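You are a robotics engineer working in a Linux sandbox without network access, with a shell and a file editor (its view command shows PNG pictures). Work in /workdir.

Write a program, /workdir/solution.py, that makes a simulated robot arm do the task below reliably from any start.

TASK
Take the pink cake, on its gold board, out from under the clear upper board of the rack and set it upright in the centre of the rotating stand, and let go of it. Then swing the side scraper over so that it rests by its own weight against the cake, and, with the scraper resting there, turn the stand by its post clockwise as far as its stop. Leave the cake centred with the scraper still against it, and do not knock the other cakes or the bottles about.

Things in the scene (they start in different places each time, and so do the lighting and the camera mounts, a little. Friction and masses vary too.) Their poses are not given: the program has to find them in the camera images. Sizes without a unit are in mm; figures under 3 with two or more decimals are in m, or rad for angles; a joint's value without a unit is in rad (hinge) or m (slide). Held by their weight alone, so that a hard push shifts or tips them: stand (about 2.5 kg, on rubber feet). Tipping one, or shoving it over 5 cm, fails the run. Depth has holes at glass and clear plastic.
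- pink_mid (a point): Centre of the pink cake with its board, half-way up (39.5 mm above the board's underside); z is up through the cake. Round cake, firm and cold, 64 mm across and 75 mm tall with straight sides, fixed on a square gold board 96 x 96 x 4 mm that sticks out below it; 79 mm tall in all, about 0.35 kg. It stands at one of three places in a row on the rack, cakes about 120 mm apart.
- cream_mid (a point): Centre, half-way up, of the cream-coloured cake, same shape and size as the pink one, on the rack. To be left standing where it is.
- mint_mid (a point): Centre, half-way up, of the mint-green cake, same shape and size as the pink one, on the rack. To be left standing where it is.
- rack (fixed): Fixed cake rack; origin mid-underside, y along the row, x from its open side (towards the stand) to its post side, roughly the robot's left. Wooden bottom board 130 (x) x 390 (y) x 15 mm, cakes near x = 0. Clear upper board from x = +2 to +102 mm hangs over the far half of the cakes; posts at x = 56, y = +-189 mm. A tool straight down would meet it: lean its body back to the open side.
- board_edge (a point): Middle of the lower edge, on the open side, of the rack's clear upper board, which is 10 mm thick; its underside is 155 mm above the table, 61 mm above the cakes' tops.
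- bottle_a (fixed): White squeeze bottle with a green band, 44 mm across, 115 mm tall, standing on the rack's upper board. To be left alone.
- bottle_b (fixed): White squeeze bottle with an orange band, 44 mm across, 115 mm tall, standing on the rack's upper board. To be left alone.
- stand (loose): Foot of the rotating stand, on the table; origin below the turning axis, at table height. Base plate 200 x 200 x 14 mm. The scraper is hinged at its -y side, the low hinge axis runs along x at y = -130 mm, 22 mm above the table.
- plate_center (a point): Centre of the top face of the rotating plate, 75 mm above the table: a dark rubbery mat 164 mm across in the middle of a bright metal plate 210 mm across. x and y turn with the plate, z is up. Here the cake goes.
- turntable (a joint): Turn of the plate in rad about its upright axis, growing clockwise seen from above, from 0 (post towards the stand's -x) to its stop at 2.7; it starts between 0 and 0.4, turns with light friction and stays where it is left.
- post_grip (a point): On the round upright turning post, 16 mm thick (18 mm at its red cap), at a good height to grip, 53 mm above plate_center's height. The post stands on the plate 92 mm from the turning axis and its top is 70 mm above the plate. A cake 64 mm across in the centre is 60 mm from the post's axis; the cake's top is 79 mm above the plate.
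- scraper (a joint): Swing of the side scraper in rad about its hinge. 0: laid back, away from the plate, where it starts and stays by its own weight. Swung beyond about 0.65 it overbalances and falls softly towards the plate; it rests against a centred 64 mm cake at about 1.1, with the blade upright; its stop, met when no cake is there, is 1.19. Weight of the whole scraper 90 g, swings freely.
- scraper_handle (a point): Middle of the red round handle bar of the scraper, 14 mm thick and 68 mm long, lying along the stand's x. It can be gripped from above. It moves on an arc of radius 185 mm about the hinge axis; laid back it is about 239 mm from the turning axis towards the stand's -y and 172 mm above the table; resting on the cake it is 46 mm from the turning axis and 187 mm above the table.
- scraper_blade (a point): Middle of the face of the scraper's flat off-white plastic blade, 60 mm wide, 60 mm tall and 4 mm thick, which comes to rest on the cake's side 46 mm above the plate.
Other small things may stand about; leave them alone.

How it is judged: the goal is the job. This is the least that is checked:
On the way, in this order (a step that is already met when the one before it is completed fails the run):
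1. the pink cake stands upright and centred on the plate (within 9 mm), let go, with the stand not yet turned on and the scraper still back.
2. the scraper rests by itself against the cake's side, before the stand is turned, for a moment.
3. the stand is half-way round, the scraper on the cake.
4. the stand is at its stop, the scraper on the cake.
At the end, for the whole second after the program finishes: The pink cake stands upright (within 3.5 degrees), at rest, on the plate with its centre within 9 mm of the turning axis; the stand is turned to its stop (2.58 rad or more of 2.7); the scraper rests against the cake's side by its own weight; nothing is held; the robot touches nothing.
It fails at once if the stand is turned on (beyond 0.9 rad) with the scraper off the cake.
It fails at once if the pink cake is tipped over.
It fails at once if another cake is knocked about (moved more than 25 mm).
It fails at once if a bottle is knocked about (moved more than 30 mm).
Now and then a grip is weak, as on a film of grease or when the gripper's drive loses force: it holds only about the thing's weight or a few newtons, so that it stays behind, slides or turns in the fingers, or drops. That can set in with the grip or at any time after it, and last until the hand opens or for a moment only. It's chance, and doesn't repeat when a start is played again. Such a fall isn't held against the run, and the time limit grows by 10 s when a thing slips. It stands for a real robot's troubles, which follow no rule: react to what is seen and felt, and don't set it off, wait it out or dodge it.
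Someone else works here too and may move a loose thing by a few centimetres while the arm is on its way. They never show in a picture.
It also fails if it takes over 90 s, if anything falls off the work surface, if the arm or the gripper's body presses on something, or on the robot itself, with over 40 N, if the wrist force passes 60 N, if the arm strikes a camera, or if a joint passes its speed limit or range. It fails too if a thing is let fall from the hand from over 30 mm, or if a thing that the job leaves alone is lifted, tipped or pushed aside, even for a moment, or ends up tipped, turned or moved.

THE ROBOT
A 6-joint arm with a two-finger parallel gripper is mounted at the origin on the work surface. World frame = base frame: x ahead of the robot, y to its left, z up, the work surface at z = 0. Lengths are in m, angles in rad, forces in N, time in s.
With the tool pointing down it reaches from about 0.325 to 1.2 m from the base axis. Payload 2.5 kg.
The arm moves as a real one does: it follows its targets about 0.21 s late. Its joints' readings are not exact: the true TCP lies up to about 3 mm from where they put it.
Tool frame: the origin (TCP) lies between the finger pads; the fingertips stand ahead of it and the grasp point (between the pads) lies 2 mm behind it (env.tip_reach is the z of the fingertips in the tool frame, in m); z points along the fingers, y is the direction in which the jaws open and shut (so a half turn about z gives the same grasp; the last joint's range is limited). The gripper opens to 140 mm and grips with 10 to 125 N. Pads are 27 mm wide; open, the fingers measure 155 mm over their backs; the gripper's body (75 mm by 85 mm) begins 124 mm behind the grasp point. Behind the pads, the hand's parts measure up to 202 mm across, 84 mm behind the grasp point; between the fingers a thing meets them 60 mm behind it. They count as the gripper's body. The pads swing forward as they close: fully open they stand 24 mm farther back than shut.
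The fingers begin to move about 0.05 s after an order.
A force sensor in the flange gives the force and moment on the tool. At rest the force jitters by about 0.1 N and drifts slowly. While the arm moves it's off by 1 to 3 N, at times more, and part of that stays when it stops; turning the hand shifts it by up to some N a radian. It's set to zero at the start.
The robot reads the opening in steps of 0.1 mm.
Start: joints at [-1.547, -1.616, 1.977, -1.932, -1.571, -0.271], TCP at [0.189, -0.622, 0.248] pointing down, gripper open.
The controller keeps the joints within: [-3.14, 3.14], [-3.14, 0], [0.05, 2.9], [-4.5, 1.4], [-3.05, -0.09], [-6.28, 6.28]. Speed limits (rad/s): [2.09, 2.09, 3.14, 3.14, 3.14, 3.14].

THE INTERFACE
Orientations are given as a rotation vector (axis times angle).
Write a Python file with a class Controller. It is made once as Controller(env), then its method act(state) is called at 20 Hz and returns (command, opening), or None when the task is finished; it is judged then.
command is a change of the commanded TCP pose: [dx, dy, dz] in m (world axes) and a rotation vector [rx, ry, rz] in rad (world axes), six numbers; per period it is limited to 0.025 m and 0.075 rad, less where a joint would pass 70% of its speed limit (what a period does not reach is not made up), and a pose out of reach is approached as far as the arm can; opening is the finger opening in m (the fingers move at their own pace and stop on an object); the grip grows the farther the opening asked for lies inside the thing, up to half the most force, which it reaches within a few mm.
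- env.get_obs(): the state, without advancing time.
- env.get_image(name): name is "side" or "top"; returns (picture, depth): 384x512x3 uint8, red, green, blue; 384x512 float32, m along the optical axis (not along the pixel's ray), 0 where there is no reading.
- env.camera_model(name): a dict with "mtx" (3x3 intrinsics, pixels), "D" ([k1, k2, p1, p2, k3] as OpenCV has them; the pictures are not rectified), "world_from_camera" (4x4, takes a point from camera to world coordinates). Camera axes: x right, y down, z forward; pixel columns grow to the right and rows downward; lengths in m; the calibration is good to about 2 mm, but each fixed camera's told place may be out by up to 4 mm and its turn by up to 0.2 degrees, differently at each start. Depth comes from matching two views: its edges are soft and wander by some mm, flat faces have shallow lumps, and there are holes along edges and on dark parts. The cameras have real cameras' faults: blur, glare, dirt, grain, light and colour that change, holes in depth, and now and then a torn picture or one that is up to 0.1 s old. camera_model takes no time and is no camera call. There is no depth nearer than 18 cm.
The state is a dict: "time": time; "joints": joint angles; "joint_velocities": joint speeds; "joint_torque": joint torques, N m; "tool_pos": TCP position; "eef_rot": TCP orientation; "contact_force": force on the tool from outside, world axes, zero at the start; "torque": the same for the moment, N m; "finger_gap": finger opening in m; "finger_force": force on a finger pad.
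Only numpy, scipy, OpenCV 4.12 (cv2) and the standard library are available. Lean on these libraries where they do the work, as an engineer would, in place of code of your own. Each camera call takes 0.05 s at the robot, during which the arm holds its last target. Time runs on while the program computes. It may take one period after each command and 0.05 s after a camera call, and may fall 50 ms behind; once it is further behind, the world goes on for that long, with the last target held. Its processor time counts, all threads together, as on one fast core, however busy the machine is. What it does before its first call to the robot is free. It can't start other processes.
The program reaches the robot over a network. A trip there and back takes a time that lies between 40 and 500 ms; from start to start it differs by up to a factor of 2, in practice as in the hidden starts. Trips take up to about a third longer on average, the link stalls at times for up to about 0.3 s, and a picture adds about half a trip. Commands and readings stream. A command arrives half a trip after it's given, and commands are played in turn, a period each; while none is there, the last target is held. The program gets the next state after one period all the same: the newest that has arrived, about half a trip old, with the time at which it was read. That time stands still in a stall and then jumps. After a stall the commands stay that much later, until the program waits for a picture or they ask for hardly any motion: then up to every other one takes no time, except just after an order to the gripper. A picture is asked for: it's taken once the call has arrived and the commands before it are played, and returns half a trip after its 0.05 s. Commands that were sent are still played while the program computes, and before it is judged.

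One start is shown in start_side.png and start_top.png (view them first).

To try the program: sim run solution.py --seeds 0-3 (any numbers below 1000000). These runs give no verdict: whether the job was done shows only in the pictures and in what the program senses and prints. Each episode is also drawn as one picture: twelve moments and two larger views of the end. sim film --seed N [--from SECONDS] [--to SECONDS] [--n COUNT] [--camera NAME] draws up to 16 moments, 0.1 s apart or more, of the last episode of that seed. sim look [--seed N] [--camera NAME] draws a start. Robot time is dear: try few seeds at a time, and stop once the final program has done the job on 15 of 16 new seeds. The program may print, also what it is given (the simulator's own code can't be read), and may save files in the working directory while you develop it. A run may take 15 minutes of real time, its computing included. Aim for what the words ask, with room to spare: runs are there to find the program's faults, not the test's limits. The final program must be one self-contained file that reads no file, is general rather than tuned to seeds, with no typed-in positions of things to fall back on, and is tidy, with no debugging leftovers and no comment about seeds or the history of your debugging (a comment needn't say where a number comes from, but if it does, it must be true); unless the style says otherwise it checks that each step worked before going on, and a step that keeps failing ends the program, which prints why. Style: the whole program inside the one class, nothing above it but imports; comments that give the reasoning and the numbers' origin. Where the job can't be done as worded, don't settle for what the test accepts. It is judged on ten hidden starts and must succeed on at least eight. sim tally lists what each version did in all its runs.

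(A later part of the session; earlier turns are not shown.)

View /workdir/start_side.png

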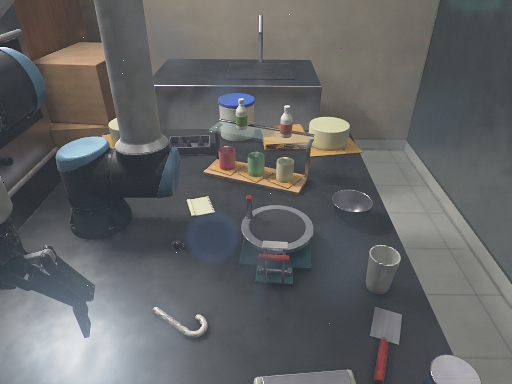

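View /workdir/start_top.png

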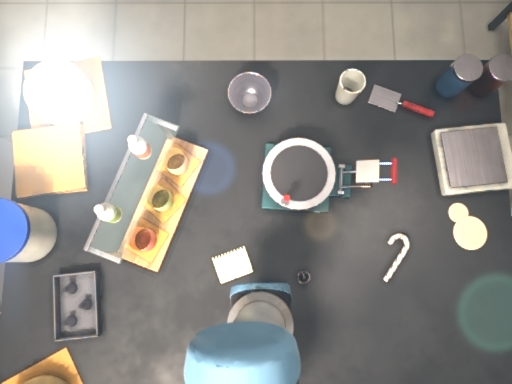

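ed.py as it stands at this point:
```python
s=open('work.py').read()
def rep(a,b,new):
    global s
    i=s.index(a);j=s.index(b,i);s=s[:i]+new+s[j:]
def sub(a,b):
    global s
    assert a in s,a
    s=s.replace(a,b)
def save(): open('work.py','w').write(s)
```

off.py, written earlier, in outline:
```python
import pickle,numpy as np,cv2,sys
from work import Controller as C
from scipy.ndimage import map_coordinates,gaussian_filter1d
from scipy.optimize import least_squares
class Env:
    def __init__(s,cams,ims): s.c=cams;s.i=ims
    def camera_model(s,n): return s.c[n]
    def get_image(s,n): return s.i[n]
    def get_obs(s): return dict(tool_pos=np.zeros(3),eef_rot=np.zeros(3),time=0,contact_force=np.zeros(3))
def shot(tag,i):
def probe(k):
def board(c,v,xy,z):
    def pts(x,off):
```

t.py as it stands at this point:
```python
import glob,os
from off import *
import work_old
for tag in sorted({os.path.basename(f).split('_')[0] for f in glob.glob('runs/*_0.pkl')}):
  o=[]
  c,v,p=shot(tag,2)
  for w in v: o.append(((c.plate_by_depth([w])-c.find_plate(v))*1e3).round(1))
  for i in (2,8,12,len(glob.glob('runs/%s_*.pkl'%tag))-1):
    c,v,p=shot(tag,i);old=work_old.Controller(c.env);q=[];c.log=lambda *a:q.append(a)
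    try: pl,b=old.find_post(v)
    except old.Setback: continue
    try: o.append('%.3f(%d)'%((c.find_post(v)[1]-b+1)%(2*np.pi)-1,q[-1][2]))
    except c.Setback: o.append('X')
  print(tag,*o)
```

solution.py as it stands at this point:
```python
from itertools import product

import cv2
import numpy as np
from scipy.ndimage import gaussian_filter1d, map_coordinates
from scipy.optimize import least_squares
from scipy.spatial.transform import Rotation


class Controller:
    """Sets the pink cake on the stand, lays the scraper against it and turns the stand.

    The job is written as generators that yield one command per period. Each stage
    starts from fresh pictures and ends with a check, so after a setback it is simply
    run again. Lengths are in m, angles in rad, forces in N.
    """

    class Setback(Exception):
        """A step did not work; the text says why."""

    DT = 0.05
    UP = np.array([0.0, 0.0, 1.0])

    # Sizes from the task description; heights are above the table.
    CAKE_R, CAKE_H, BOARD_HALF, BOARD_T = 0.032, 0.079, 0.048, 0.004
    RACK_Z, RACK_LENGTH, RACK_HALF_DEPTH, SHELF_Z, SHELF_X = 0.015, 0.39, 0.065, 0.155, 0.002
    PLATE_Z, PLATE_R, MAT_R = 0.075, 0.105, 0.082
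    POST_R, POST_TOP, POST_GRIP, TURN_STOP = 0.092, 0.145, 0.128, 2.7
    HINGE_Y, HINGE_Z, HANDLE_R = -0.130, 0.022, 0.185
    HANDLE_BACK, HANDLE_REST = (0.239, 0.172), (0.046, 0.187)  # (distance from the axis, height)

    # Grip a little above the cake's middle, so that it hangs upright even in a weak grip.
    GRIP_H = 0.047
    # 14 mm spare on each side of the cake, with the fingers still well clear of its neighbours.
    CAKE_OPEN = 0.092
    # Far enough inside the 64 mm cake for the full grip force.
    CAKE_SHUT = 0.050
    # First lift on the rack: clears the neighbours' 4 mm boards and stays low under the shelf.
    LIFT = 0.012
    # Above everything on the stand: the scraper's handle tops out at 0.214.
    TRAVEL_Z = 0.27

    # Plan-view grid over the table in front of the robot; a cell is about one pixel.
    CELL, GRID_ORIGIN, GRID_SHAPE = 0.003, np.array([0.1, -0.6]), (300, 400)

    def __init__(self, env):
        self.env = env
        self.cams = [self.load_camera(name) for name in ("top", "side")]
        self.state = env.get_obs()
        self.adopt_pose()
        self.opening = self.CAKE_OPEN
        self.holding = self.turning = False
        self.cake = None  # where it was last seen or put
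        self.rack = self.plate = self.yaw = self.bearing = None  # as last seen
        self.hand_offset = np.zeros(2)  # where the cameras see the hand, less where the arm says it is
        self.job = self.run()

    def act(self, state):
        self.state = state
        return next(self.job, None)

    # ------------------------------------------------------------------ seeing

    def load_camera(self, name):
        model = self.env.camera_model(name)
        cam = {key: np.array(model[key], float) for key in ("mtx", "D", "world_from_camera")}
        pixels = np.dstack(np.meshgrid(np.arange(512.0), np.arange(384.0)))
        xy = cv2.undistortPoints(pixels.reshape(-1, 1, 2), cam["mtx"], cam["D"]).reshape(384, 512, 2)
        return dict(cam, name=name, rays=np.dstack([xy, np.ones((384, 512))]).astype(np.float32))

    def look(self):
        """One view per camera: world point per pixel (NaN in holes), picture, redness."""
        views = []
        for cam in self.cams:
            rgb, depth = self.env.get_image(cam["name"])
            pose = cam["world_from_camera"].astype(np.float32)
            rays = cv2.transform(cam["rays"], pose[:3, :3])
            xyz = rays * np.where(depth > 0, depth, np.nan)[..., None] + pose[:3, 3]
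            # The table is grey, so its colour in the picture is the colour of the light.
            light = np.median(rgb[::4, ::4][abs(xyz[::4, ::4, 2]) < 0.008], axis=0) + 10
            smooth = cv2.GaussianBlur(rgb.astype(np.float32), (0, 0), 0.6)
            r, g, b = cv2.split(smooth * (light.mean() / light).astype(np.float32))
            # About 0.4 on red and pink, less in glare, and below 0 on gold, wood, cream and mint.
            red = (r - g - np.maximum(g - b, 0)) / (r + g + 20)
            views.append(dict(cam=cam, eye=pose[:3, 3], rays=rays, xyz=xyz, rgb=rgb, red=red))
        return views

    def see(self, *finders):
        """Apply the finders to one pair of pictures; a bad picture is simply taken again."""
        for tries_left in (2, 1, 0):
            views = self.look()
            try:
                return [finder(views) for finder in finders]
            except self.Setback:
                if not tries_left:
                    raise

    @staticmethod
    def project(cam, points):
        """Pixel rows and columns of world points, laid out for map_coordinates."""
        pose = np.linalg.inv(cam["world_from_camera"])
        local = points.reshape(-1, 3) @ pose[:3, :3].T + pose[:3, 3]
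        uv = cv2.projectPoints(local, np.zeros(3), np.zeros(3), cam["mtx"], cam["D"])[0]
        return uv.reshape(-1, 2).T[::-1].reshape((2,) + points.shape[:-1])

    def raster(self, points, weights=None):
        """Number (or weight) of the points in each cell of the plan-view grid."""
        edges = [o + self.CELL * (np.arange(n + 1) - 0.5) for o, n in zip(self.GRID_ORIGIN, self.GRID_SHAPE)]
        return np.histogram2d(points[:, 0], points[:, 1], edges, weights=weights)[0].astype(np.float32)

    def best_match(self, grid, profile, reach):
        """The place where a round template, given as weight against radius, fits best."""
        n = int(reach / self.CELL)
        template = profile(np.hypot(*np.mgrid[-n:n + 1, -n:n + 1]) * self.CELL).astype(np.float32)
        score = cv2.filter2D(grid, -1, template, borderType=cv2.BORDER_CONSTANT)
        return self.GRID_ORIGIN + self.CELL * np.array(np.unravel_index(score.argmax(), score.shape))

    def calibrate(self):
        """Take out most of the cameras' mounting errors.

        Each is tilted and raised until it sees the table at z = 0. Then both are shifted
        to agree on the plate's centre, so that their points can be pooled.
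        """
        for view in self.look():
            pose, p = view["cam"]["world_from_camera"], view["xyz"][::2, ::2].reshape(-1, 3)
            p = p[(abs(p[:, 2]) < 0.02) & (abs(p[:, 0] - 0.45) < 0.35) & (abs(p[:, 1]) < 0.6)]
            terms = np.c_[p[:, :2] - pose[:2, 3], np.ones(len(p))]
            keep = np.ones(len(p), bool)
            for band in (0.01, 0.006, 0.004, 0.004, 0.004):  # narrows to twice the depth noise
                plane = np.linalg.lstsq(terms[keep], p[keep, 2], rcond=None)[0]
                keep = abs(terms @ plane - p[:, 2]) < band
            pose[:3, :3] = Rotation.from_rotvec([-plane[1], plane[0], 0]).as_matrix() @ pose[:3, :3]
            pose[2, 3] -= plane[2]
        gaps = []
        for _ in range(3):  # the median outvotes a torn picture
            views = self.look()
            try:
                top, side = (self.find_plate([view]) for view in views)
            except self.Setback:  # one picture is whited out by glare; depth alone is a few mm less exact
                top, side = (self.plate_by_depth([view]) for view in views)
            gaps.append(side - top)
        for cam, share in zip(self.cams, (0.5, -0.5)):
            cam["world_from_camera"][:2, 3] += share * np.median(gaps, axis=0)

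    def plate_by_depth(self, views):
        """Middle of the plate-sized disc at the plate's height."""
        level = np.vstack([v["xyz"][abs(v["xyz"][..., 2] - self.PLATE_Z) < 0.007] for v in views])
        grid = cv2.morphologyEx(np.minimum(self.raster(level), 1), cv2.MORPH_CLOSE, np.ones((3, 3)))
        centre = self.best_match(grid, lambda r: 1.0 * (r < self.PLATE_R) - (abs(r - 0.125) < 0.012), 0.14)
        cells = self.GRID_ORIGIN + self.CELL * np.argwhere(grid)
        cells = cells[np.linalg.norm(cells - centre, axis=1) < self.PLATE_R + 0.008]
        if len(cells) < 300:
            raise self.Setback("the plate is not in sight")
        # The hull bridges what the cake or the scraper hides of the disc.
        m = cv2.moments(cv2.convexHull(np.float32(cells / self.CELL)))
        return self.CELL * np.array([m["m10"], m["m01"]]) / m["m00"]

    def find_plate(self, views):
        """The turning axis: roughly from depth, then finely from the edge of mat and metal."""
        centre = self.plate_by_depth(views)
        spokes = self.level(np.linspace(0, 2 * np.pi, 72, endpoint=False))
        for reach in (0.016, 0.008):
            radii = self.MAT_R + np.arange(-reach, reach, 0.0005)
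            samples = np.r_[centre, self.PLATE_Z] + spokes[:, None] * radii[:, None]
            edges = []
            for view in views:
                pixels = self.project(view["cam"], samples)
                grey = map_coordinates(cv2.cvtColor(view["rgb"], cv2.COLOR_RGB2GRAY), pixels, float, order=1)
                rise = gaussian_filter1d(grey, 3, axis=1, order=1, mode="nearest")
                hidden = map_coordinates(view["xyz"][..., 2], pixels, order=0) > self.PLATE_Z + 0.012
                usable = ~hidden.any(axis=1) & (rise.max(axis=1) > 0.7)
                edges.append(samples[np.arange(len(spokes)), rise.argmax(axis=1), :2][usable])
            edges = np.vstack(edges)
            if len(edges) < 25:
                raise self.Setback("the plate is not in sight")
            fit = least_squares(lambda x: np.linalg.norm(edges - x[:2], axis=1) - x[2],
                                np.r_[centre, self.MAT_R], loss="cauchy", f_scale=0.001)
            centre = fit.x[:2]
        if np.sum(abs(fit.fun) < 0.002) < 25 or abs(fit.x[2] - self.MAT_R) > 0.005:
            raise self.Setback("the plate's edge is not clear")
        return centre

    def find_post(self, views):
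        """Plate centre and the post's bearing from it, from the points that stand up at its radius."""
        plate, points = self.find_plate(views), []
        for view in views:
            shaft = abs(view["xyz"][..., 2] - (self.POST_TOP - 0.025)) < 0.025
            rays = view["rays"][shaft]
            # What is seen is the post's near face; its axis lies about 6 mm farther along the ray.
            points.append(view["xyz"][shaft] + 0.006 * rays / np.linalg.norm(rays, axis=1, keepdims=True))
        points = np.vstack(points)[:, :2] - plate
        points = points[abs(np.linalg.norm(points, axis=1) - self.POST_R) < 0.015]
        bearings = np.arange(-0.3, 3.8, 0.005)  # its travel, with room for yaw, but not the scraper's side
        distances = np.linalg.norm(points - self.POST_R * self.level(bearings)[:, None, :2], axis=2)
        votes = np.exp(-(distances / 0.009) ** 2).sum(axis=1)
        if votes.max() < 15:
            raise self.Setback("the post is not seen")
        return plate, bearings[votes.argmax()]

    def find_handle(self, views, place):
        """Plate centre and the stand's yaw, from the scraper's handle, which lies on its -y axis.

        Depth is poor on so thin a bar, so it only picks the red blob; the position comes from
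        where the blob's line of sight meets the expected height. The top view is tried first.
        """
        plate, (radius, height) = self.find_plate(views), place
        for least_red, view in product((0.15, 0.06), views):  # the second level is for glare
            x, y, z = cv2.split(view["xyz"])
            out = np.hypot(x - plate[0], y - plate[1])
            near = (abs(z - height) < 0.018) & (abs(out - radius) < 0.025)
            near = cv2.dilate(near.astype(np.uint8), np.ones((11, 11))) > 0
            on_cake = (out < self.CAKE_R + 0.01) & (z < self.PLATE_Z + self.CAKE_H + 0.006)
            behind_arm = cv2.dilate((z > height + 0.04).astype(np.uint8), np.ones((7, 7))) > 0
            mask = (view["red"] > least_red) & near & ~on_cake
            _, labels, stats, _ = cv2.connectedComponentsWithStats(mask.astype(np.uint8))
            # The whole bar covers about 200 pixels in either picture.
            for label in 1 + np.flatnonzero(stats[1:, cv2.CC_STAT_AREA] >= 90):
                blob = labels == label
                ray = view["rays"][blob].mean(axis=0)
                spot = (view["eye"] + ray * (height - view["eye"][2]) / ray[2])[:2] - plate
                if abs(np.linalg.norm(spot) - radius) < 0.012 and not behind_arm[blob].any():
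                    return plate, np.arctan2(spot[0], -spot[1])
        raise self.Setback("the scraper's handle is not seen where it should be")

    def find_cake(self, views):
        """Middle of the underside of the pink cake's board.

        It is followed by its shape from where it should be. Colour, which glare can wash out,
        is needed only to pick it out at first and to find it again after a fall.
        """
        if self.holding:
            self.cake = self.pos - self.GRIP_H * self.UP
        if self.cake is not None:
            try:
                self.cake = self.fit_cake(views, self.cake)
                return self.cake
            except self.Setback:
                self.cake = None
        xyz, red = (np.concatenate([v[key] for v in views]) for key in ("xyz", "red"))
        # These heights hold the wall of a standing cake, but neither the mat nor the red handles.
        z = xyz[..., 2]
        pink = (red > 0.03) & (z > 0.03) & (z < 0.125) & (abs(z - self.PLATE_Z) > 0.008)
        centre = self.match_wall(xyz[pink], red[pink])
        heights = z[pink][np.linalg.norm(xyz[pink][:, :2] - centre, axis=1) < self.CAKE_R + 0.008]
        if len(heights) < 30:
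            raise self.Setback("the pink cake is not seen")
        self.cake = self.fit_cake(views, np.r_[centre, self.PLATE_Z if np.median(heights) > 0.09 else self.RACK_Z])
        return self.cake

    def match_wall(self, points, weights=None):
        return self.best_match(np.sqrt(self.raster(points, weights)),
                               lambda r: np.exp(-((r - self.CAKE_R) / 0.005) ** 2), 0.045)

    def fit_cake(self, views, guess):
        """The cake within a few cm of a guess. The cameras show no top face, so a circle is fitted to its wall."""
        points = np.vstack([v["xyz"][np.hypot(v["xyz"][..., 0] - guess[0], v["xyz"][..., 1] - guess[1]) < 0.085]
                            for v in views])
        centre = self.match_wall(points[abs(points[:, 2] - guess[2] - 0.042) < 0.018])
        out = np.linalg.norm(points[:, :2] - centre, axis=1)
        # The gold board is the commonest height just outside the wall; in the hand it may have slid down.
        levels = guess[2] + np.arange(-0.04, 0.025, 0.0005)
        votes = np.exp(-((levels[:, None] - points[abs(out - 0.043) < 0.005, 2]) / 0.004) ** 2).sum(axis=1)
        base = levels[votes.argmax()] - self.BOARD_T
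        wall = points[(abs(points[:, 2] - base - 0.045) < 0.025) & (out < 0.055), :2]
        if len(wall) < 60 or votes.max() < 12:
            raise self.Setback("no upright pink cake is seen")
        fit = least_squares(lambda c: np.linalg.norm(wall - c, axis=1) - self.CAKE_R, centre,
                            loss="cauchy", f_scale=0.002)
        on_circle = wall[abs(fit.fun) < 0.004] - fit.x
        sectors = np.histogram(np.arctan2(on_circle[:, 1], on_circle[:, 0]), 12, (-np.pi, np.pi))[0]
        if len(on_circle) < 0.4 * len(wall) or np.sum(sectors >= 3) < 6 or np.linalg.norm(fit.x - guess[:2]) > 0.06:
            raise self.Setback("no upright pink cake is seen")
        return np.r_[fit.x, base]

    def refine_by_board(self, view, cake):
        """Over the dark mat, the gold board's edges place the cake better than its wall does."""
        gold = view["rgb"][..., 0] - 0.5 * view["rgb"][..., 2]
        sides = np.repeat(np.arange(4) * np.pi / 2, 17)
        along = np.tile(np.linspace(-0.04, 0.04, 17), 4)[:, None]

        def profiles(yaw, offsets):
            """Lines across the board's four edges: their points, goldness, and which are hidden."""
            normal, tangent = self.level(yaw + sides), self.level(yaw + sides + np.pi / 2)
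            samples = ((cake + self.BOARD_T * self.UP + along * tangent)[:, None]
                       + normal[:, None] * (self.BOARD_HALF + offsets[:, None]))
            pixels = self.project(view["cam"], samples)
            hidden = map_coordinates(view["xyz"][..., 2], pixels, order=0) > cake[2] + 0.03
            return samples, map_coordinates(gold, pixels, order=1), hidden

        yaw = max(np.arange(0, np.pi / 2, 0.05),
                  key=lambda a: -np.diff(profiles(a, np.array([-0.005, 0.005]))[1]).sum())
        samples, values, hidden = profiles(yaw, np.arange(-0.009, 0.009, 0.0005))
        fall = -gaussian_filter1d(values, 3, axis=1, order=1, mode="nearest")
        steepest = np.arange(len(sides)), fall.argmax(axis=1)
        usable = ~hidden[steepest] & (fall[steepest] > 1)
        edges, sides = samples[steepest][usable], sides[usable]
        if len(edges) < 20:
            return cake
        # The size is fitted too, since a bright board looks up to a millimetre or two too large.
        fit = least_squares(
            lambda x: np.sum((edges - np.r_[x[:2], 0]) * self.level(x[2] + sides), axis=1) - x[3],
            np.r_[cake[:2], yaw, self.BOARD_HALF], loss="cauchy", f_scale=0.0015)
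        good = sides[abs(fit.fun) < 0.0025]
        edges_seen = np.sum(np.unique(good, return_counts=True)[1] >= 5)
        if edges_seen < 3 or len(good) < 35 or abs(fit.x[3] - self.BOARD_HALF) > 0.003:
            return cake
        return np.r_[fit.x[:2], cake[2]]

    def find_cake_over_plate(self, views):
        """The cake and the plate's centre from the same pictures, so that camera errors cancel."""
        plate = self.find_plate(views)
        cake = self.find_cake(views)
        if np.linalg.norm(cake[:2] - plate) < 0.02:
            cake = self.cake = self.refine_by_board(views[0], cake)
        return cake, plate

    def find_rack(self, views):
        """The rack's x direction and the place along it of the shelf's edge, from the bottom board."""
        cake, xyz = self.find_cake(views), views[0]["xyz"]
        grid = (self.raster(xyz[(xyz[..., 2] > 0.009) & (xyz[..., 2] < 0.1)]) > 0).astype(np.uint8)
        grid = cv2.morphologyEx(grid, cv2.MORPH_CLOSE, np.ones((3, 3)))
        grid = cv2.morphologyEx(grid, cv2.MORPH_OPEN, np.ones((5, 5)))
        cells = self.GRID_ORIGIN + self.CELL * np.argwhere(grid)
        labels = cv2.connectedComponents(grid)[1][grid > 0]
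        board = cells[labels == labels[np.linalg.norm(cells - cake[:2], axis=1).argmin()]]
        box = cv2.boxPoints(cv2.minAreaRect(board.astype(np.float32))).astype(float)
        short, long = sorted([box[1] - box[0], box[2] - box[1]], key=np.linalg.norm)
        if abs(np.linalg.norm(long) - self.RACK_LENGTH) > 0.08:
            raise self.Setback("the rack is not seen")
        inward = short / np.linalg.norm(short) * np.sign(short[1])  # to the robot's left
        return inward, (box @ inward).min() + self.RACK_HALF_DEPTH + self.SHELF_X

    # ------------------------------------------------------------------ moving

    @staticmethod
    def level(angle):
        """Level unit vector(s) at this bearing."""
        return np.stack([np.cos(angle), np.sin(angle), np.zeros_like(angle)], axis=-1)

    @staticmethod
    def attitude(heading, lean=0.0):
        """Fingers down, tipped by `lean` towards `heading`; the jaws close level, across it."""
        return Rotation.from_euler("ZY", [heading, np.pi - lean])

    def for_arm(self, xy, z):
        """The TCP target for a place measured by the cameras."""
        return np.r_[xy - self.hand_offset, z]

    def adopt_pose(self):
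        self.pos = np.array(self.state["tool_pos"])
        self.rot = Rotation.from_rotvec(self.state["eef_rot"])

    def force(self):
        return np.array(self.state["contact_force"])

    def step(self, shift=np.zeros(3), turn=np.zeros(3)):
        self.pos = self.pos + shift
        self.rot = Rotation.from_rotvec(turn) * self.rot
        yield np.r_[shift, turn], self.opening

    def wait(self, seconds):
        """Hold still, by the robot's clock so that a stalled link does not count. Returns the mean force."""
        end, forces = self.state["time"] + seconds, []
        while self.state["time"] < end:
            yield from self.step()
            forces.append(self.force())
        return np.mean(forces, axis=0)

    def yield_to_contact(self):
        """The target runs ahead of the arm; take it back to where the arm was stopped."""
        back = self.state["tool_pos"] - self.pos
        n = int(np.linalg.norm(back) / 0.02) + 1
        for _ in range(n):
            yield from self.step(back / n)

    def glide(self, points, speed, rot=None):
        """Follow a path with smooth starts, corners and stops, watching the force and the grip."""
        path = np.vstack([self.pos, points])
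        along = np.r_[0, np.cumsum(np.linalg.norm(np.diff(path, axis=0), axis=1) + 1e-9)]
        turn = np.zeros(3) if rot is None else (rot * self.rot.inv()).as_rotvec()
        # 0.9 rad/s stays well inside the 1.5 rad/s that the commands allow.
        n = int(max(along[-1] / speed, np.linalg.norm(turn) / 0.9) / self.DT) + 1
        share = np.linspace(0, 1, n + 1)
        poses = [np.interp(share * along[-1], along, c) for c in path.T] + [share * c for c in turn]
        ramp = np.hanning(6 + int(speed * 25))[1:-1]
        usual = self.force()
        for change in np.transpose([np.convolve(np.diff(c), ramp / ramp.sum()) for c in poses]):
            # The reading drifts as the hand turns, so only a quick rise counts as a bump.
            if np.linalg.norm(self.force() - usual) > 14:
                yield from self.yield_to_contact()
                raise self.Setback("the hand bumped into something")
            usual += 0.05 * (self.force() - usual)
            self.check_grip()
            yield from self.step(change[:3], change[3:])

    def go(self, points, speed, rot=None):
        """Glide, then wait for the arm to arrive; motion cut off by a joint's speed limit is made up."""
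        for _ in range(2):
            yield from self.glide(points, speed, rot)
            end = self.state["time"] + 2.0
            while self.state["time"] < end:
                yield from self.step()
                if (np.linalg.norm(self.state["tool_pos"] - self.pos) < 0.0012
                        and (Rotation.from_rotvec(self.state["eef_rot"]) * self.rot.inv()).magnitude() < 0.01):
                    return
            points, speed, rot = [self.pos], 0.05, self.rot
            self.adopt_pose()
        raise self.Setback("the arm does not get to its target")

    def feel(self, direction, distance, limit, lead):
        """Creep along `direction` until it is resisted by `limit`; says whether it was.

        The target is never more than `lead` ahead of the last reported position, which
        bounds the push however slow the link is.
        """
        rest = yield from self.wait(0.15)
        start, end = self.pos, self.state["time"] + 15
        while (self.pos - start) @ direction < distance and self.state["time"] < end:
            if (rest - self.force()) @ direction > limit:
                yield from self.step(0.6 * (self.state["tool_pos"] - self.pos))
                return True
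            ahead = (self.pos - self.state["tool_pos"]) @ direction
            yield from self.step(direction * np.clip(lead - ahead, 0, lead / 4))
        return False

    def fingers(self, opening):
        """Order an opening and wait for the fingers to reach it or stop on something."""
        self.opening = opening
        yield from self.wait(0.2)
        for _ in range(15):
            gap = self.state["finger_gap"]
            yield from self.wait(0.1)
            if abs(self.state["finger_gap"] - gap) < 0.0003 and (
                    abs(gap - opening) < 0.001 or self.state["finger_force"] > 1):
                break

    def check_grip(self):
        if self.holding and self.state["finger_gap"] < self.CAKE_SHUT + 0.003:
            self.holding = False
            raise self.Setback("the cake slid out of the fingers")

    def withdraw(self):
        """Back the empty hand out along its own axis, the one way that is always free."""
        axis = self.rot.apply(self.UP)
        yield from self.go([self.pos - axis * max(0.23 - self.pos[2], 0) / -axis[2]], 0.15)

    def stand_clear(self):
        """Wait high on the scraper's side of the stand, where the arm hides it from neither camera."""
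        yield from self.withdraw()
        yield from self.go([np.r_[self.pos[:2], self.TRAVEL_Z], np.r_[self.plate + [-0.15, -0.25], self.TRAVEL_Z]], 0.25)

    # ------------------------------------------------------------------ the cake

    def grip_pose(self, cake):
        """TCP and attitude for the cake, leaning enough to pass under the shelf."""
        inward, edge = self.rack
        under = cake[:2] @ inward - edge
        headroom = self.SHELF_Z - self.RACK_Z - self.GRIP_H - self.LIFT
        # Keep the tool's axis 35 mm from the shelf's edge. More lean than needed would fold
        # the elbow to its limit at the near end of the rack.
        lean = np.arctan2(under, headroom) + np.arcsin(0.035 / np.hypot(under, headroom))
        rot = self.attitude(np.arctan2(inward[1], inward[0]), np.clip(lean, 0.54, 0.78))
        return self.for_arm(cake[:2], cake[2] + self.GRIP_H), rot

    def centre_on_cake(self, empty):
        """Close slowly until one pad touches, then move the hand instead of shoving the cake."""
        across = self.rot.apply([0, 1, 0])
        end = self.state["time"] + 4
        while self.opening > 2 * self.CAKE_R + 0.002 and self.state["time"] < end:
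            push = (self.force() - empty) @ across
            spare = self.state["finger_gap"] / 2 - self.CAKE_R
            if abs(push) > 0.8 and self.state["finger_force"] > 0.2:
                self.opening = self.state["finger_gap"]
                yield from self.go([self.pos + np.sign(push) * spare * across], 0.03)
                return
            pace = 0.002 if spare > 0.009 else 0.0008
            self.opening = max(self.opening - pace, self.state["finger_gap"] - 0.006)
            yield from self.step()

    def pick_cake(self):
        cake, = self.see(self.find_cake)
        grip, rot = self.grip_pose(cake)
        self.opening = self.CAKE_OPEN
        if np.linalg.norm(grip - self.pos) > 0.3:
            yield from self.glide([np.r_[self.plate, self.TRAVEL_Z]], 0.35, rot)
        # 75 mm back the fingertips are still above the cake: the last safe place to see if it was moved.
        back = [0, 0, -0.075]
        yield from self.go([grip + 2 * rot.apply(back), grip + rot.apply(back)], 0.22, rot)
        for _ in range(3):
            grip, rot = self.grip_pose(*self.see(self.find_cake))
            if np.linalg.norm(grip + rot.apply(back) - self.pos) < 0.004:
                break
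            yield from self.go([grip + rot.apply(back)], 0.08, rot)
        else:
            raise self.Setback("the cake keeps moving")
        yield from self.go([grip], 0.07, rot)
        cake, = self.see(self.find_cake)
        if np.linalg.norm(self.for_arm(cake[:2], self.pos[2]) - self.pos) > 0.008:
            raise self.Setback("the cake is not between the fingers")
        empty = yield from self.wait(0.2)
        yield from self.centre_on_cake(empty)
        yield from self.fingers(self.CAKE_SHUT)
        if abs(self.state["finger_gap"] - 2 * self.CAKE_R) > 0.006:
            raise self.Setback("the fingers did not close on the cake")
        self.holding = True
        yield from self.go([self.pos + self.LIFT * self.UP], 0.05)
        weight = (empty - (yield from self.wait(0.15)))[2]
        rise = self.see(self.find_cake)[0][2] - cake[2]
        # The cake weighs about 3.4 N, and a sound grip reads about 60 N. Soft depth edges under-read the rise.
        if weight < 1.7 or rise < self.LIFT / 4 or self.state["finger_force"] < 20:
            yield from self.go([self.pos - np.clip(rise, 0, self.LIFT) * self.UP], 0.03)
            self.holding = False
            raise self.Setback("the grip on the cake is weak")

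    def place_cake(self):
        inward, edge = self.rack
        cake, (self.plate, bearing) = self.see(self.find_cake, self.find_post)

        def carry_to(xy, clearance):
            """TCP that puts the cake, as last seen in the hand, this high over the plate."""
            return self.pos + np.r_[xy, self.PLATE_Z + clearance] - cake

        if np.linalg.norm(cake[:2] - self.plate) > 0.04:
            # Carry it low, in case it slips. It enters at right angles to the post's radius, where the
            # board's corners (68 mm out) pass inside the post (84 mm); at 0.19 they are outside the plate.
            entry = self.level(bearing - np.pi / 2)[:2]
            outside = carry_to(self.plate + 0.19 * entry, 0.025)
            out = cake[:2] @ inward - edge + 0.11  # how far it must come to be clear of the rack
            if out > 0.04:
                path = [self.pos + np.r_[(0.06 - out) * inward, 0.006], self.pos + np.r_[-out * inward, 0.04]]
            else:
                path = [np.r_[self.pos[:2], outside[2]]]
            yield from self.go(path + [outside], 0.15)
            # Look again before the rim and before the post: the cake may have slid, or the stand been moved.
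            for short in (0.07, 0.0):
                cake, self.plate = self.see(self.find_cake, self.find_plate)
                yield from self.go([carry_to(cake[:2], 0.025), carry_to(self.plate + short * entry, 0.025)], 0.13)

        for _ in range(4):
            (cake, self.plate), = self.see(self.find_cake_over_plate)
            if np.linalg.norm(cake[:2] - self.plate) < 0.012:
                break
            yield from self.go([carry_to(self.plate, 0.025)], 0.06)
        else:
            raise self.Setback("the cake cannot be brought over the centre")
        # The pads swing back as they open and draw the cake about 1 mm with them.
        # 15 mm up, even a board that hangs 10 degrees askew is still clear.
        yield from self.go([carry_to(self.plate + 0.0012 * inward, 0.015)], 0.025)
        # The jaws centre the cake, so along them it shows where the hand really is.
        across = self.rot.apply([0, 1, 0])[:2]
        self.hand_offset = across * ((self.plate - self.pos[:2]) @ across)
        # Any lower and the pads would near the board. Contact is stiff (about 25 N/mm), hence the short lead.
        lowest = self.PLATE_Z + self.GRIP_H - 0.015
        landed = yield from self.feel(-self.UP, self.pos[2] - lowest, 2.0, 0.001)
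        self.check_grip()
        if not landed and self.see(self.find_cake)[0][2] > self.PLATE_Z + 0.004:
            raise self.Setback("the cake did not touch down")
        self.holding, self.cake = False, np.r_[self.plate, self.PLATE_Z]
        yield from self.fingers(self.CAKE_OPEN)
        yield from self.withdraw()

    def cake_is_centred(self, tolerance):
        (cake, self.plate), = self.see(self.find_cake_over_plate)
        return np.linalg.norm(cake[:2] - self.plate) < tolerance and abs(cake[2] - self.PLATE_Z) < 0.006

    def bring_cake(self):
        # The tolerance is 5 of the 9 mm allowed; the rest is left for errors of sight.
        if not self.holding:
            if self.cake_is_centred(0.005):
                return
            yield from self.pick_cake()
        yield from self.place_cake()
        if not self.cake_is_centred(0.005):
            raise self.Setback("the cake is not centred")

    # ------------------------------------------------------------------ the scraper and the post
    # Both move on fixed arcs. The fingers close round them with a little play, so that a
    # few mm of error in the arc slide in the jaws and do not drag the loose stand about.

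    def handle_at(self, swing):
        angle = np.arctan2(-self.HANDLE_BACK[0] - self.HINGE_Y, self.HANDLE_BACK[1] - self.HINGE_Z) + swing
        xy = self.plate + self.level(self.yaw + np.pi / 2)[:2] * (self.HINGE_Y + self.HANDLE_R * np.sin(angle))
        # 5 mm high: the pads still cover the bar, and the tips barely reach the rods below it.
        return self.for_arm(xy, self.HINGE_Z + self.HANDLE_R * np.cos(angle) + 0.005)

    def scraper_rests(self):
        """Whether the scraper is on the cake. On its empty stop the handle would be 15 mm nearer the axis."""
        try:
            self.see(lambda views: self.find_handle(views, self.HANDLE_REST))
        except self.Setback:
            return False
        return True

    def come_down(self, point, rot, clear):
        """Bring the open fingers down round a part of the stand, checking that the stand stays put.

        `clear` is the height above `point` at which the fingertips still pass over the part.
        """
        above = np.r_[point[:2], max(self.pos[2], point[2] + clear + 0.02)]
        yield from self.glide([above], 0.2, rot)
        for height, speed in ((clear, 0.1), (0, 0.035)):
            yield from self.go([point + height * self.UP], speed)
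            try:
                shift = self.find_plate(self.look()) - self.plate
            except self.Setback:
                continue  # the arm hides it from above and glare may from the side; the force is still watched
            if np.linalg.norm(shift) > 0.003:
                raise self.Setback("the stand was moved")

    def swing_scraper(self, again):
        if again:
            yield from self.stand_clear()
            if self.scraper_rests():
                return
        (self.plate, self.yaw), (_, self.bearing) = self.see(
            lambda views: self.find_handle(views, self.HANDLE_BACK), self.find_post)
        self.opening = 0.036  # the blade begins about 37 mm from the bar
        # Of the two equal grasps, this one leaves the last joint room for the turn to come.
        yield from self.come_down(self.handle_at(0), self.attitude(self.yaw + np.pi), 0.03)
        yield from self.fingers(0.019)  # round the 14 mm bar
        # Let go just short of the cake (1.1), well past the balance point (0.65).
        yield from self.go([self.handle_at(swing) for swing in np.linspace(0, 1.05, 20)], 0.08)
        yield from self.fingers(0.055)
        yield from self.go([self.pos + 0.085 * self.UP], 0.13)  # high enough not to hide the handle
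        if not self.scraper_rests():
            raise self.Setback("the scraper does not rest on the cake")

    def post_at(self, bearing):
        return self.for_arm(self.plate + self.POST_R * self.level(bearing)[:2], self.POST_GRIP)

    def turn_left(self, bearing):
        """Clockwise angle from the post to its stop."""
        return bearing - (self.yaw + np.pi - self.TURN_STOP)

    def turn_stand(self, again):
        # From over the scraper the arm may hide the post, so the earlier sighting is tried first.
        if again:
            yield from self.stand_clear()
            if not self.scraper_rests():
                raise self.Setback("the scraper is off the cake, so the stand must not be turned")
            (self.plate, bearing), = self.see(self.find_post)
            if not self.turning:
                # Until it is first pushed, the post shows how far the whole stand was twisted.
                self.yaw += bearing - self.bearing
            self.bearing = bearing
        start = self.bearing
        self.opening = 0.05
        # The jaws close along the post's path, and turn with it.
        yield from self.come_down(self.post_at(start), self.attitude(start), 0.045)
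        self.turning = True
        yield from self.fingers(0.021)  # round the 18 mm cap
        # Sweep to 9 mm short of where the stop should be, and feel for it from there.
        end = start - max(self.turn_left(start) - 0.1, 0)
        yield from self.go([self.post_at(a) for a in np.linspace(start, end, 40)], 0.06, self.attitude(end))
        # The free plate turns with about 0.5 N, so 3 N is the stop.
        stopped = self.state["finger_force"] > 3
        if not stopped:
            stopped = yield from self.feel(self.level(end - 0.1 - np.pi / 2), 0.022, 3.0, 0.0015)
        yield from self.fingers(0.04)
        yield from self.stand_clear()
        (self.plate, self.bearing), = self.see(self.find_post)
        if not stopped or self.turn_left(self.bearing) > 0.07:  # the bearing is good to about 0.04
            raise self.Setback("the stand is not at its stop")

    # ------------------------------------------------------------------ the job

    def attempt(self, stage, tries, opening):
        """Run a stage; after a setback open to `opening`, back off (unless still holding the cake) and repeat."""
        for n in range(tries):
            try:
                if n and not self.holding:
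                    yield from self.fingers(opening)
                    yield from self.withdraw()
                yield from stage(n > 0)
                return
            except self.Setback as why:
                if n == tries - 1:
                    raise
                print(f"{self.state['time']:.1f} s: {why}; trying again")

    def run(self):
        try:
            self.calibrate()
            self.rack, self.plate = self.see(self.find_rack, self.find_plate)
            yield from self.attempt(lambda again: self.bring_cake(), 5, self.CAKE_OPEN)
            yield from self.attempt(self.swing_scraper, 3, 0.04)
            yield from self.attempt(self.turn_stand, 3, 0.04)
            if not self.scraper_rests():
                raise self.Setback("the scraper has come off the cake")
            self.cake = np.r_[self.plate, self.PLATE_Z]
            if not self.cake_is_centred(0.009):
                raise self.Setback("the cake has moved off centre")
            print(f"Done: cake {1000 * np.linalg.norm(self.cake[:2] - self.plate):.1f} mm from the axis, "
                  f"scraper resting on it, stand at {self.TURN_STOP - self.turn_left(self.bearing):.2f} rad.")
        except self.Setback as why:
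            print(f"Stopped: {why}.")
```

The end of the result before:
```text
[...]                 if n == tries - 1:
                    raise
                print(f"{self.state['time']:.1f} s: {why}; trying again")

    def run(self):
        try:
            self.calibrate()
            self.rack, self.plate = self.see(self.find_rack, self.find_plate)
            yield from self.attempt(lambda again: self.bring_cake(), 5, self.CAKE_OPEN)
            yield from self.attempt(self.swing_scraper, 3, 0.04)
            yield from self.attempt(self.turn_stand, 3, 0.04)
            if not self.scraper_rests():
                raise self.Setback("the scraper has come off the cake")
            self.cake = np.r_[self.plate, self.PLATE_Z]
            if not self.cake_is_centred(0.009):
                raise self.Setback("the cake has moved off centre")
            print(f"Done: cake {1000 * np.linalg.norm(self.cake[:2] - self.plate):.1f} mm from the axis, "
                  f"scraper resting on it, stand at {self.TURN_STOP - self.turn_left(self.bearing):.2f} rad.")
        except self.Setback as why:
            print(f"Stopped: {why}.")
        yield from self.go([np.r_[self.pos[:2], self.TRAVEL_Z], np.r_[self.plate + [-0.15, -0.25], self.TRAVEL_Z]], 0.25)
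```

```bash
cd /workdir; python3 - <<'E'
from ed import *
sub('''        yield from self.go([np.r_[self.pos[:2], self.TRAVEL_Z], np.r_[self.plate + [-0.15, -0.25], self.TRAVEL_Z]], 0.25)''','''        yield from self.go([np.r_[xy, self.TRAVEL_Z] for xy in (self.pos[:2], self.plate + [-0.15, -0.25])], 0.25)''')
sub("Whether the scraper is on the cake. On its empty stop the handle would be 15 mm nearer the axis.","Whether the handle is seen where it lies when the blade rests on a centred cake.")
sub("the one way that is always free","the way it came in")
sub('''Each stage
    starts from fresh pictures and ends with a check, so after a setback it is simply
    run again. Lengths''','''Each stage
    ends with a check, and after a setback it is run again from fresh pictures.
    Lengths''')
save()
t=open('work.py').read().replace('''    def log(self, *a):
        pass

''','')
open('solution.py','w').write(''.join(l for l in t.splitlines(True) if 'self.log(' not in l))
E
sed -n 268,426p solution.py | grep -n "log\|DBG"; sim run solution.py --seeds 100-107 | grep -v printed
```

```text
54:        grid = cv2.morphologyEx(grid, cv2.MORPH_CLOSE, np.ones((3, 3)))
55:        grid = cv2.morphologyEx(grid, cv2.MORPH_OPEN, np.ones((5, 5)))
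seed 100: ran (55.18 s)
  peaks (forces smoothed over 0.04 s; joint_speed as a share of its limit): {'wrist_N': 8.73, 'joint_speed': 0.27}
    Done: cake 2.9 mm from the axis, scraper resting on it, stand at 2.69 rad.
seed 101: ran (54.32 s)
  peaks (forces smoothed over 0.04 s; joint_speed as a share of its limit): {'wrist_N': 10.13, 'joint_speed': 0.27}
    Done: cake 0.5 mm from the axis, scraper resting on it, stand at 2.69 rad.
seed 102: ran (54.63 s)
  peaks (forces smoothed over 0.04 s; joint_speed as a share of its limit): {'wrist_N': 9.84, 'joint_speed': 0.27}; upsets: ['stand was moved 26 mm at 14.2 s']
    Done: cake 1.7 mm from the axis, scraper resting on it, stand at 2.69 rad.
seed 103: ran (54.68 s)
  peaks (forces smoothed over 0.04 s; joint_speed as a share of its limit): {'wrist_N': 9.43, 'joint_speed': 0.28}; upsets: ['stand was moved 18 mm at 3.8 s']
    Done: cake 4.5 mm from the axis, scraper resting on it, stand at 2.69 rad.
seed 104: ran (55.11 s)
  peaks (forces smoothed over 0.04 s; joint_speed as a share of its limit): {'wrist_N': 10.38, 'joint_speed': 0.27}
    Done: cake 0.5 mm from the axis, scraper resting on it, stand at 2.69 rad.
seed 105: ran (57.37 s)
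  peaks (forces smoothed over 0.04 s; joint_speed as a share of its limit): {'wrist_N': 10.33, 'joint_speed': 0.27}; upsets: ['stand was moved 29 mm at 17.1 s']
    Done: cake 4.9 mm from the axis, scraper resting on it, stand at 2.68 rad.
seed 106: ran (55.03 s)
  peaks (forces smoothed over 0.04 s; joint_speed as a share of its limit): {'wrist_N': 9.06, 'joint_speed': 0.26}
    Done: cake 0.8 mm from the axis, scraper resting on it, stand at 2.70 rad.
seed 107: ran (52.4 s)
  peaks (forces smoothed over 0.04 s; joint_speed as a share of its limit): {'wrist_N': 8.75, 'joint_speed': 0.27}
    Done: cake 2.1 mm from the axis, scraper resting on it, stand at 2.69 rad.
seed 100 drawn, picture: /workdir/pics/film_49_100.png
seed 101 drawn, picture: /workdir/pics/film_49_101.png
seed 102 drawn, picture: /workdir/pics/film_49_102.png
seed 103 drawn, picture: /workdir/pics/film_49_103.png
seed 104 drawn, picture: /workdir/pics/film_49_104.png
seed 105 drawn, picture: /workdir/pics/film_49_105.png
seed 106 drawn, picture: /workdir/pics/film_49_106.png
seed 107 drawn, picture: /workdir/pics/film_49_107.png
8 run
```

```bash
cd /workdir; sim run solution.py --seeds 108-115 | grep -v "printed\|drawn"; python3 - <<'E'
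import cv2,glob,numpy as np
for name,rng in (('a',range(100,108)),('b',range(108,116))):
    t=[]
    for s in rng:
        im=cv2.imread(sorted(glob.glob('pics/film_*_%d.png'%s))[-1])
        c=cv2.resize(im[770:1030,60:470],None,fx=1.45,fy=1.45,interpolation=cv2.INTER_CUBIC);cv2.putText(c,str(s),(5,25),0,.8,(0,255,255),2);t.append(c)
    t.append(t[0]*0)
    cv2.imwrite(name+'.png',np.vstack([np.hstack(t[i:i+3]) for i in (0,3,6)]))
E
```

View /workdir/a.png

View /workdir/b.png

```text
seed 108: ran (52.6 s)
  peaks (forces smoothed over 0.04 s; joint_speed as a share of its limit): {'wrist_N': 8.19, 'joint_speed': 0.27}; upsets: ['stand was moved 27 mm at 4.5 s']
    Done: cake 1.5 mm from the axis, scraper resting on it, stand at 2.69 rad.
seed 109: ran (54.58 s)
  peaks (forces smoothed over 0.04 s; joint_speed as a share of its limit): {'wrist_N': 9.02, 'joint_speed': 0.27}
    Done: cake 1.0 mm from the axis, scraper resting on it, stand at 2.70 rad.
seed 110: ran (55.13 s)
  peaks (forces smoothed over 0.04 s; joint_speed as a share of its limit): {'wrist_N': 9.17, 'joint_speed': 0.27}
    Done: cake 2.3 mm from the axis, scraper resting on it, stand at 2.68 rad.
seed 111: ran (56.22 s)
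  peaks (forces smoothed over 0.04 s; joint_speed as a share of its limit): {'wrist_N': 10.49, 'joint_speed': 0.27}
    Done: cake 1.5 mm from the axis, scraper resting on it, stand at 2.69 rad.
seed 112: ran (54.65 s)
  peaks (forces smoothed over 0.04 s; joint_speed as a share of its limit): {'wrist_N': 11.28, 'joint_speed': 0.27}
    Done: cake 0.5 mm from the axis, scraper resting on it, stand at 2.71 rad.
seed 113: ran (55.46 s)
  peaks (forces smoothed over 0.04 s; joint_speed as a share of its limit): {'wrist_N': 9.04, 'joint_speed': 0.27}
    Done: cake 1.4 mm from the axis, scraper resting on it, stand at 2.67 rad.
seed 114: ran (53.32 s)
  peaks (forces smoothed over 0.04 s; joint_speed as a share of its limit): {'wrist_N': 8.87, 'joint_speed': 0.27}
    Done: cake 2.2 mm from the axis, scraper resting on it, stand at 2.71 rad.
seed 115: ran (54.58 s)
  peaks (forces smoothed over 0.04 s; joint_speed as a share of its limit): {'wrist_N': 8.52, 'joint_speed': 0.28}
    Done: cake 0.8 mm from the axis, scraper resting on it, stand at 2.68 rad.
8 run
```

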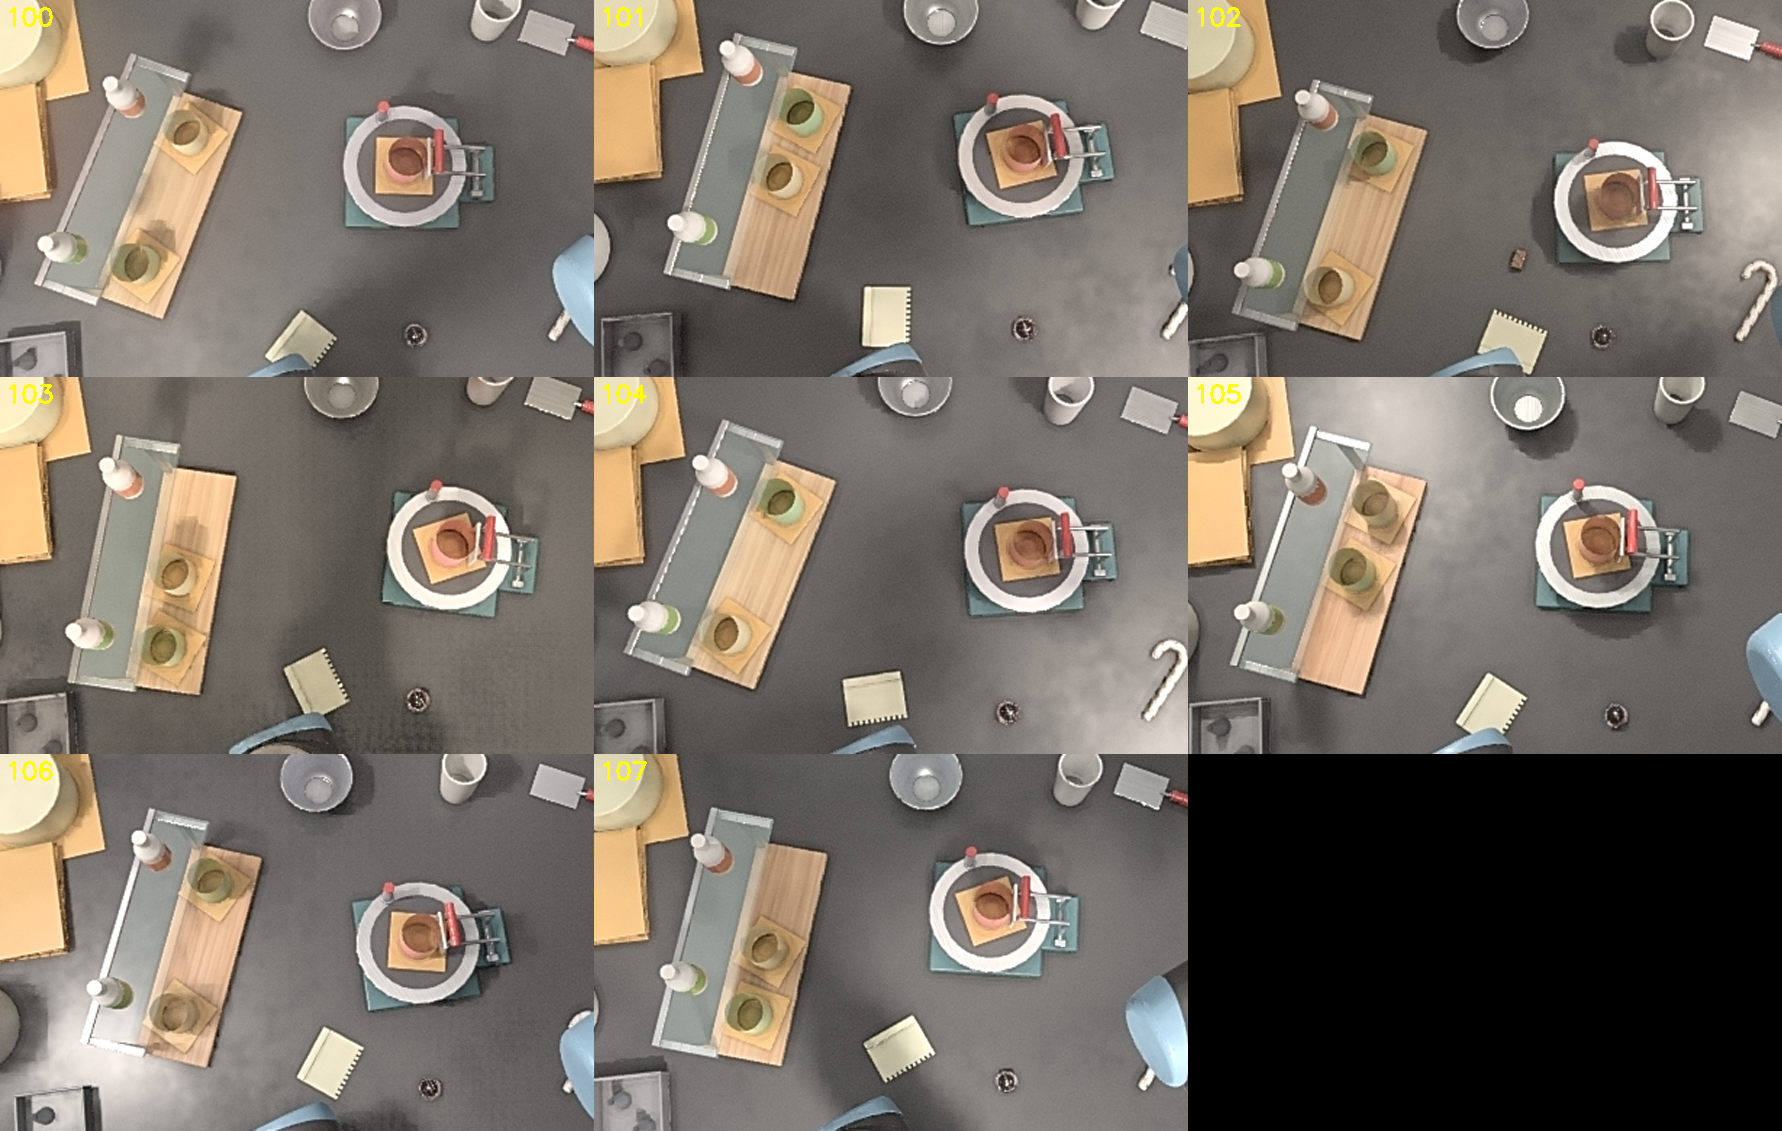

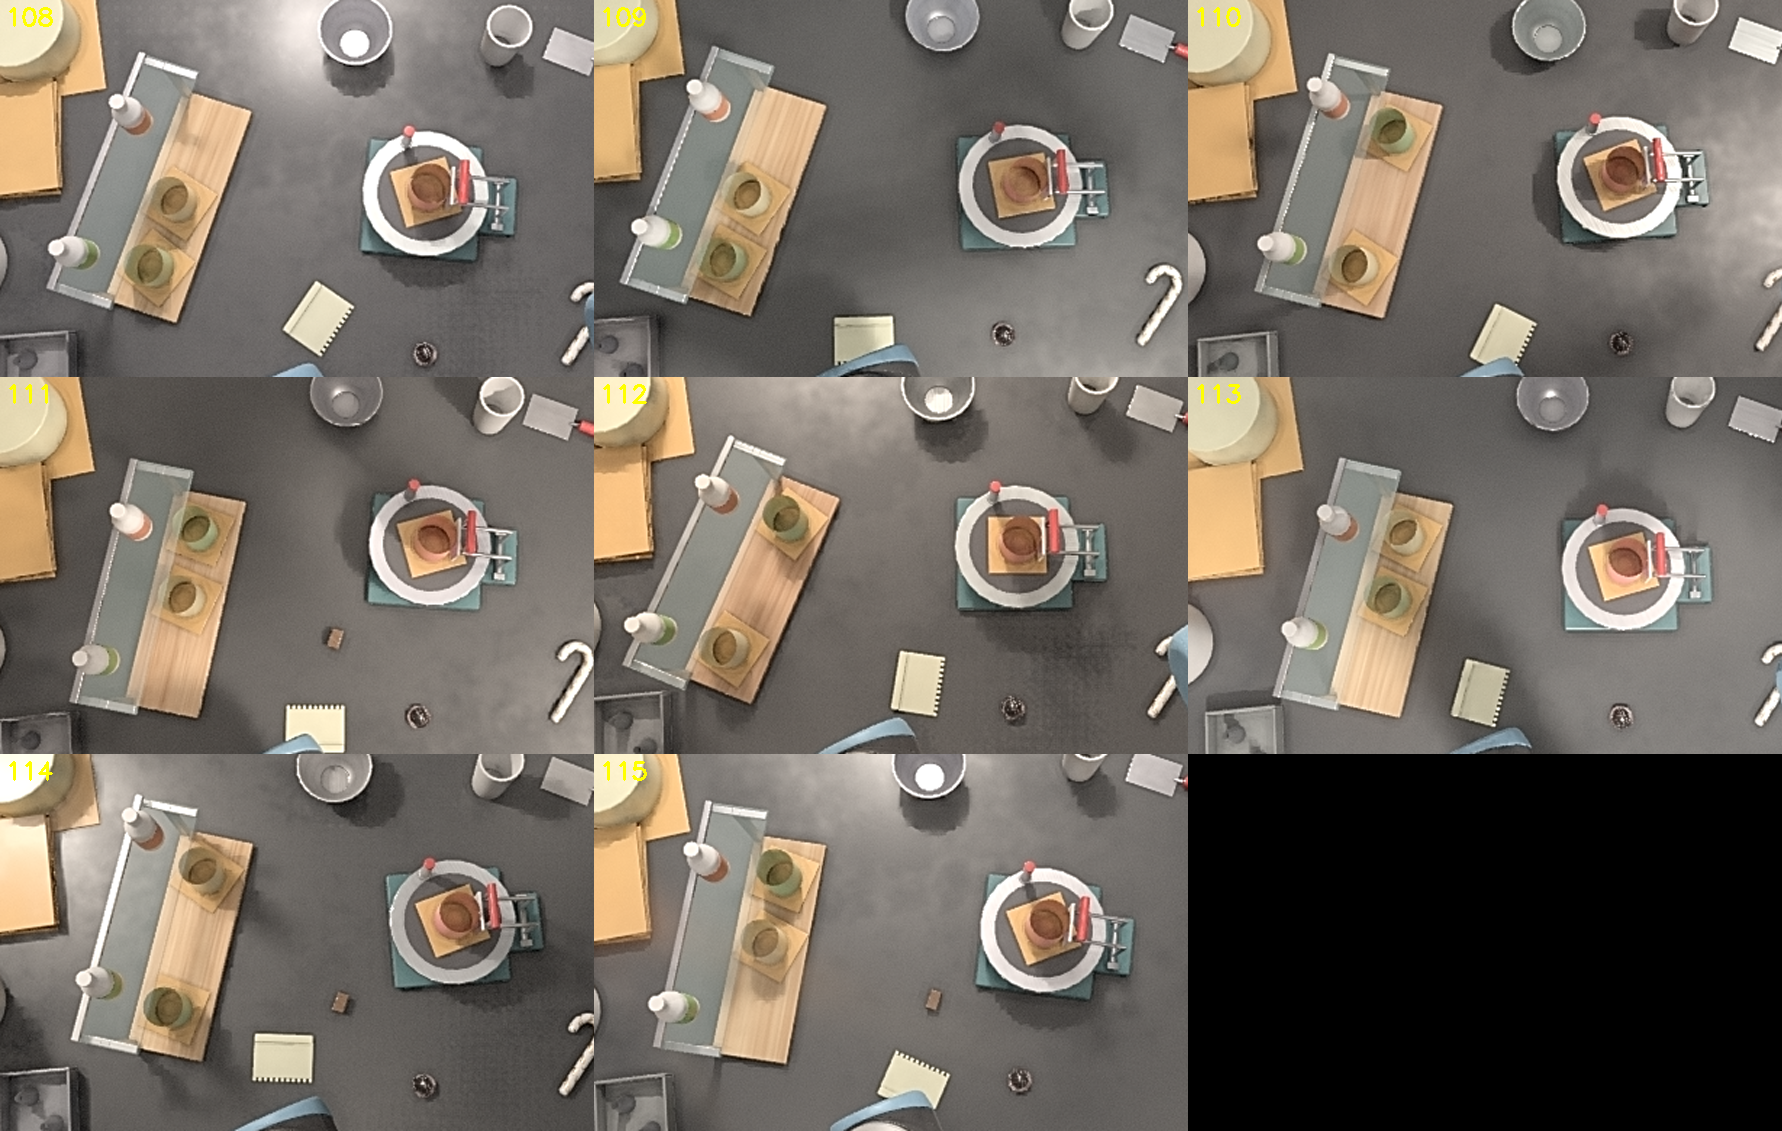

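```bash
cd /workdir; cat > t.py <<'E'
import glob,os
from off import *
for tag in sorted({os.path.basename(f).split('_')[0] for f in glob.glob('runs/*_0.pkl')}):
    c,v,p=shot(tag,3);k=c.find_cake(v);inw,_=c.find_rack(v);row=np.r_[inw[1],-inw[0],0]
    n=int([l for l in open('runs/%s.log'%tag) if 'LOOK' in l][-1].split()[-1]);c2,v2,_=shot(tag,n);o=[]
    for j in (-2,-1,1,2):
        try: a=c.fit_cake(v,k+j*.12*row);o.append(round(float(np.linalg.norm((c2.fit_cake(v2,a)-a)[:2]))*1e3,1))
        except c.Setback: pass
    print(tag,o)
E
python3 t.py; sim tally | tail -30; grep -c "log(\|seed" solution.py
```

```text
r303758 [1.0, 0.4]
r306062 [0.5, 0.6]
r320531 [0.9, 1.0]
r320874 [1.1, 1.9]
r329818 [1.0, 0.6]
r330239 [1.2, 1.4]
r333003 [0.6, 0.3]
r336282 [0.6, 0.6]
version 1, probe.py: 6 runs, on seeds 0-5; peak wrist force 0 N, highest fall 0 mm, largest shift of a thing to be left alone 0 mm
version 2, dbg.py: 1 runs, on seeds 0; peak wrist force 18 N, highest fall 0 mm, largest shift of a thing to be left alone 0 mm
version 3, dbg.py: 4 runs, on seeds 1-4; peak wrist force 18 N, highest fall 11 mm, largest shift of a thing to be left alone 0 mm
version 4, dbg.py: 4 runs, on seeds 2,4-6; peak wrist force 10 N, highest fall 0 mm, largest shift of a thing to be left alone 0 mm
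version 5, dbg.py: 6 runs, on seeds 7-12; peak wrist force 10 N, highest fall 4 mm, largest shift of a thing to be left alone 0 mm
version 6, dbg.py: 8 runs, on seeds 10,13-19; peak wrist force 10 N, highest fall 0 mm, largest shift of a thing to be left alone 0 mm
version 7, dbg.py: 8 runs, on seeds 13,20-26; peak wrist force 11 N, highest fall 0 mm, largest shift of a thing to be left alone 0 mm
version 8, inj.py: 4 runs, on seeds 21-22,25-26; peak wrist force 16 N, highest fall 60 mm, largest shift of a thing to be left alone 0 mm
version 9, solution.py as it stands: 16 runs, on seeds 100-115; peak wrist force 11 N, highest fall 0 mm, largest shift of a thing to be left alone 0 mm
0
```

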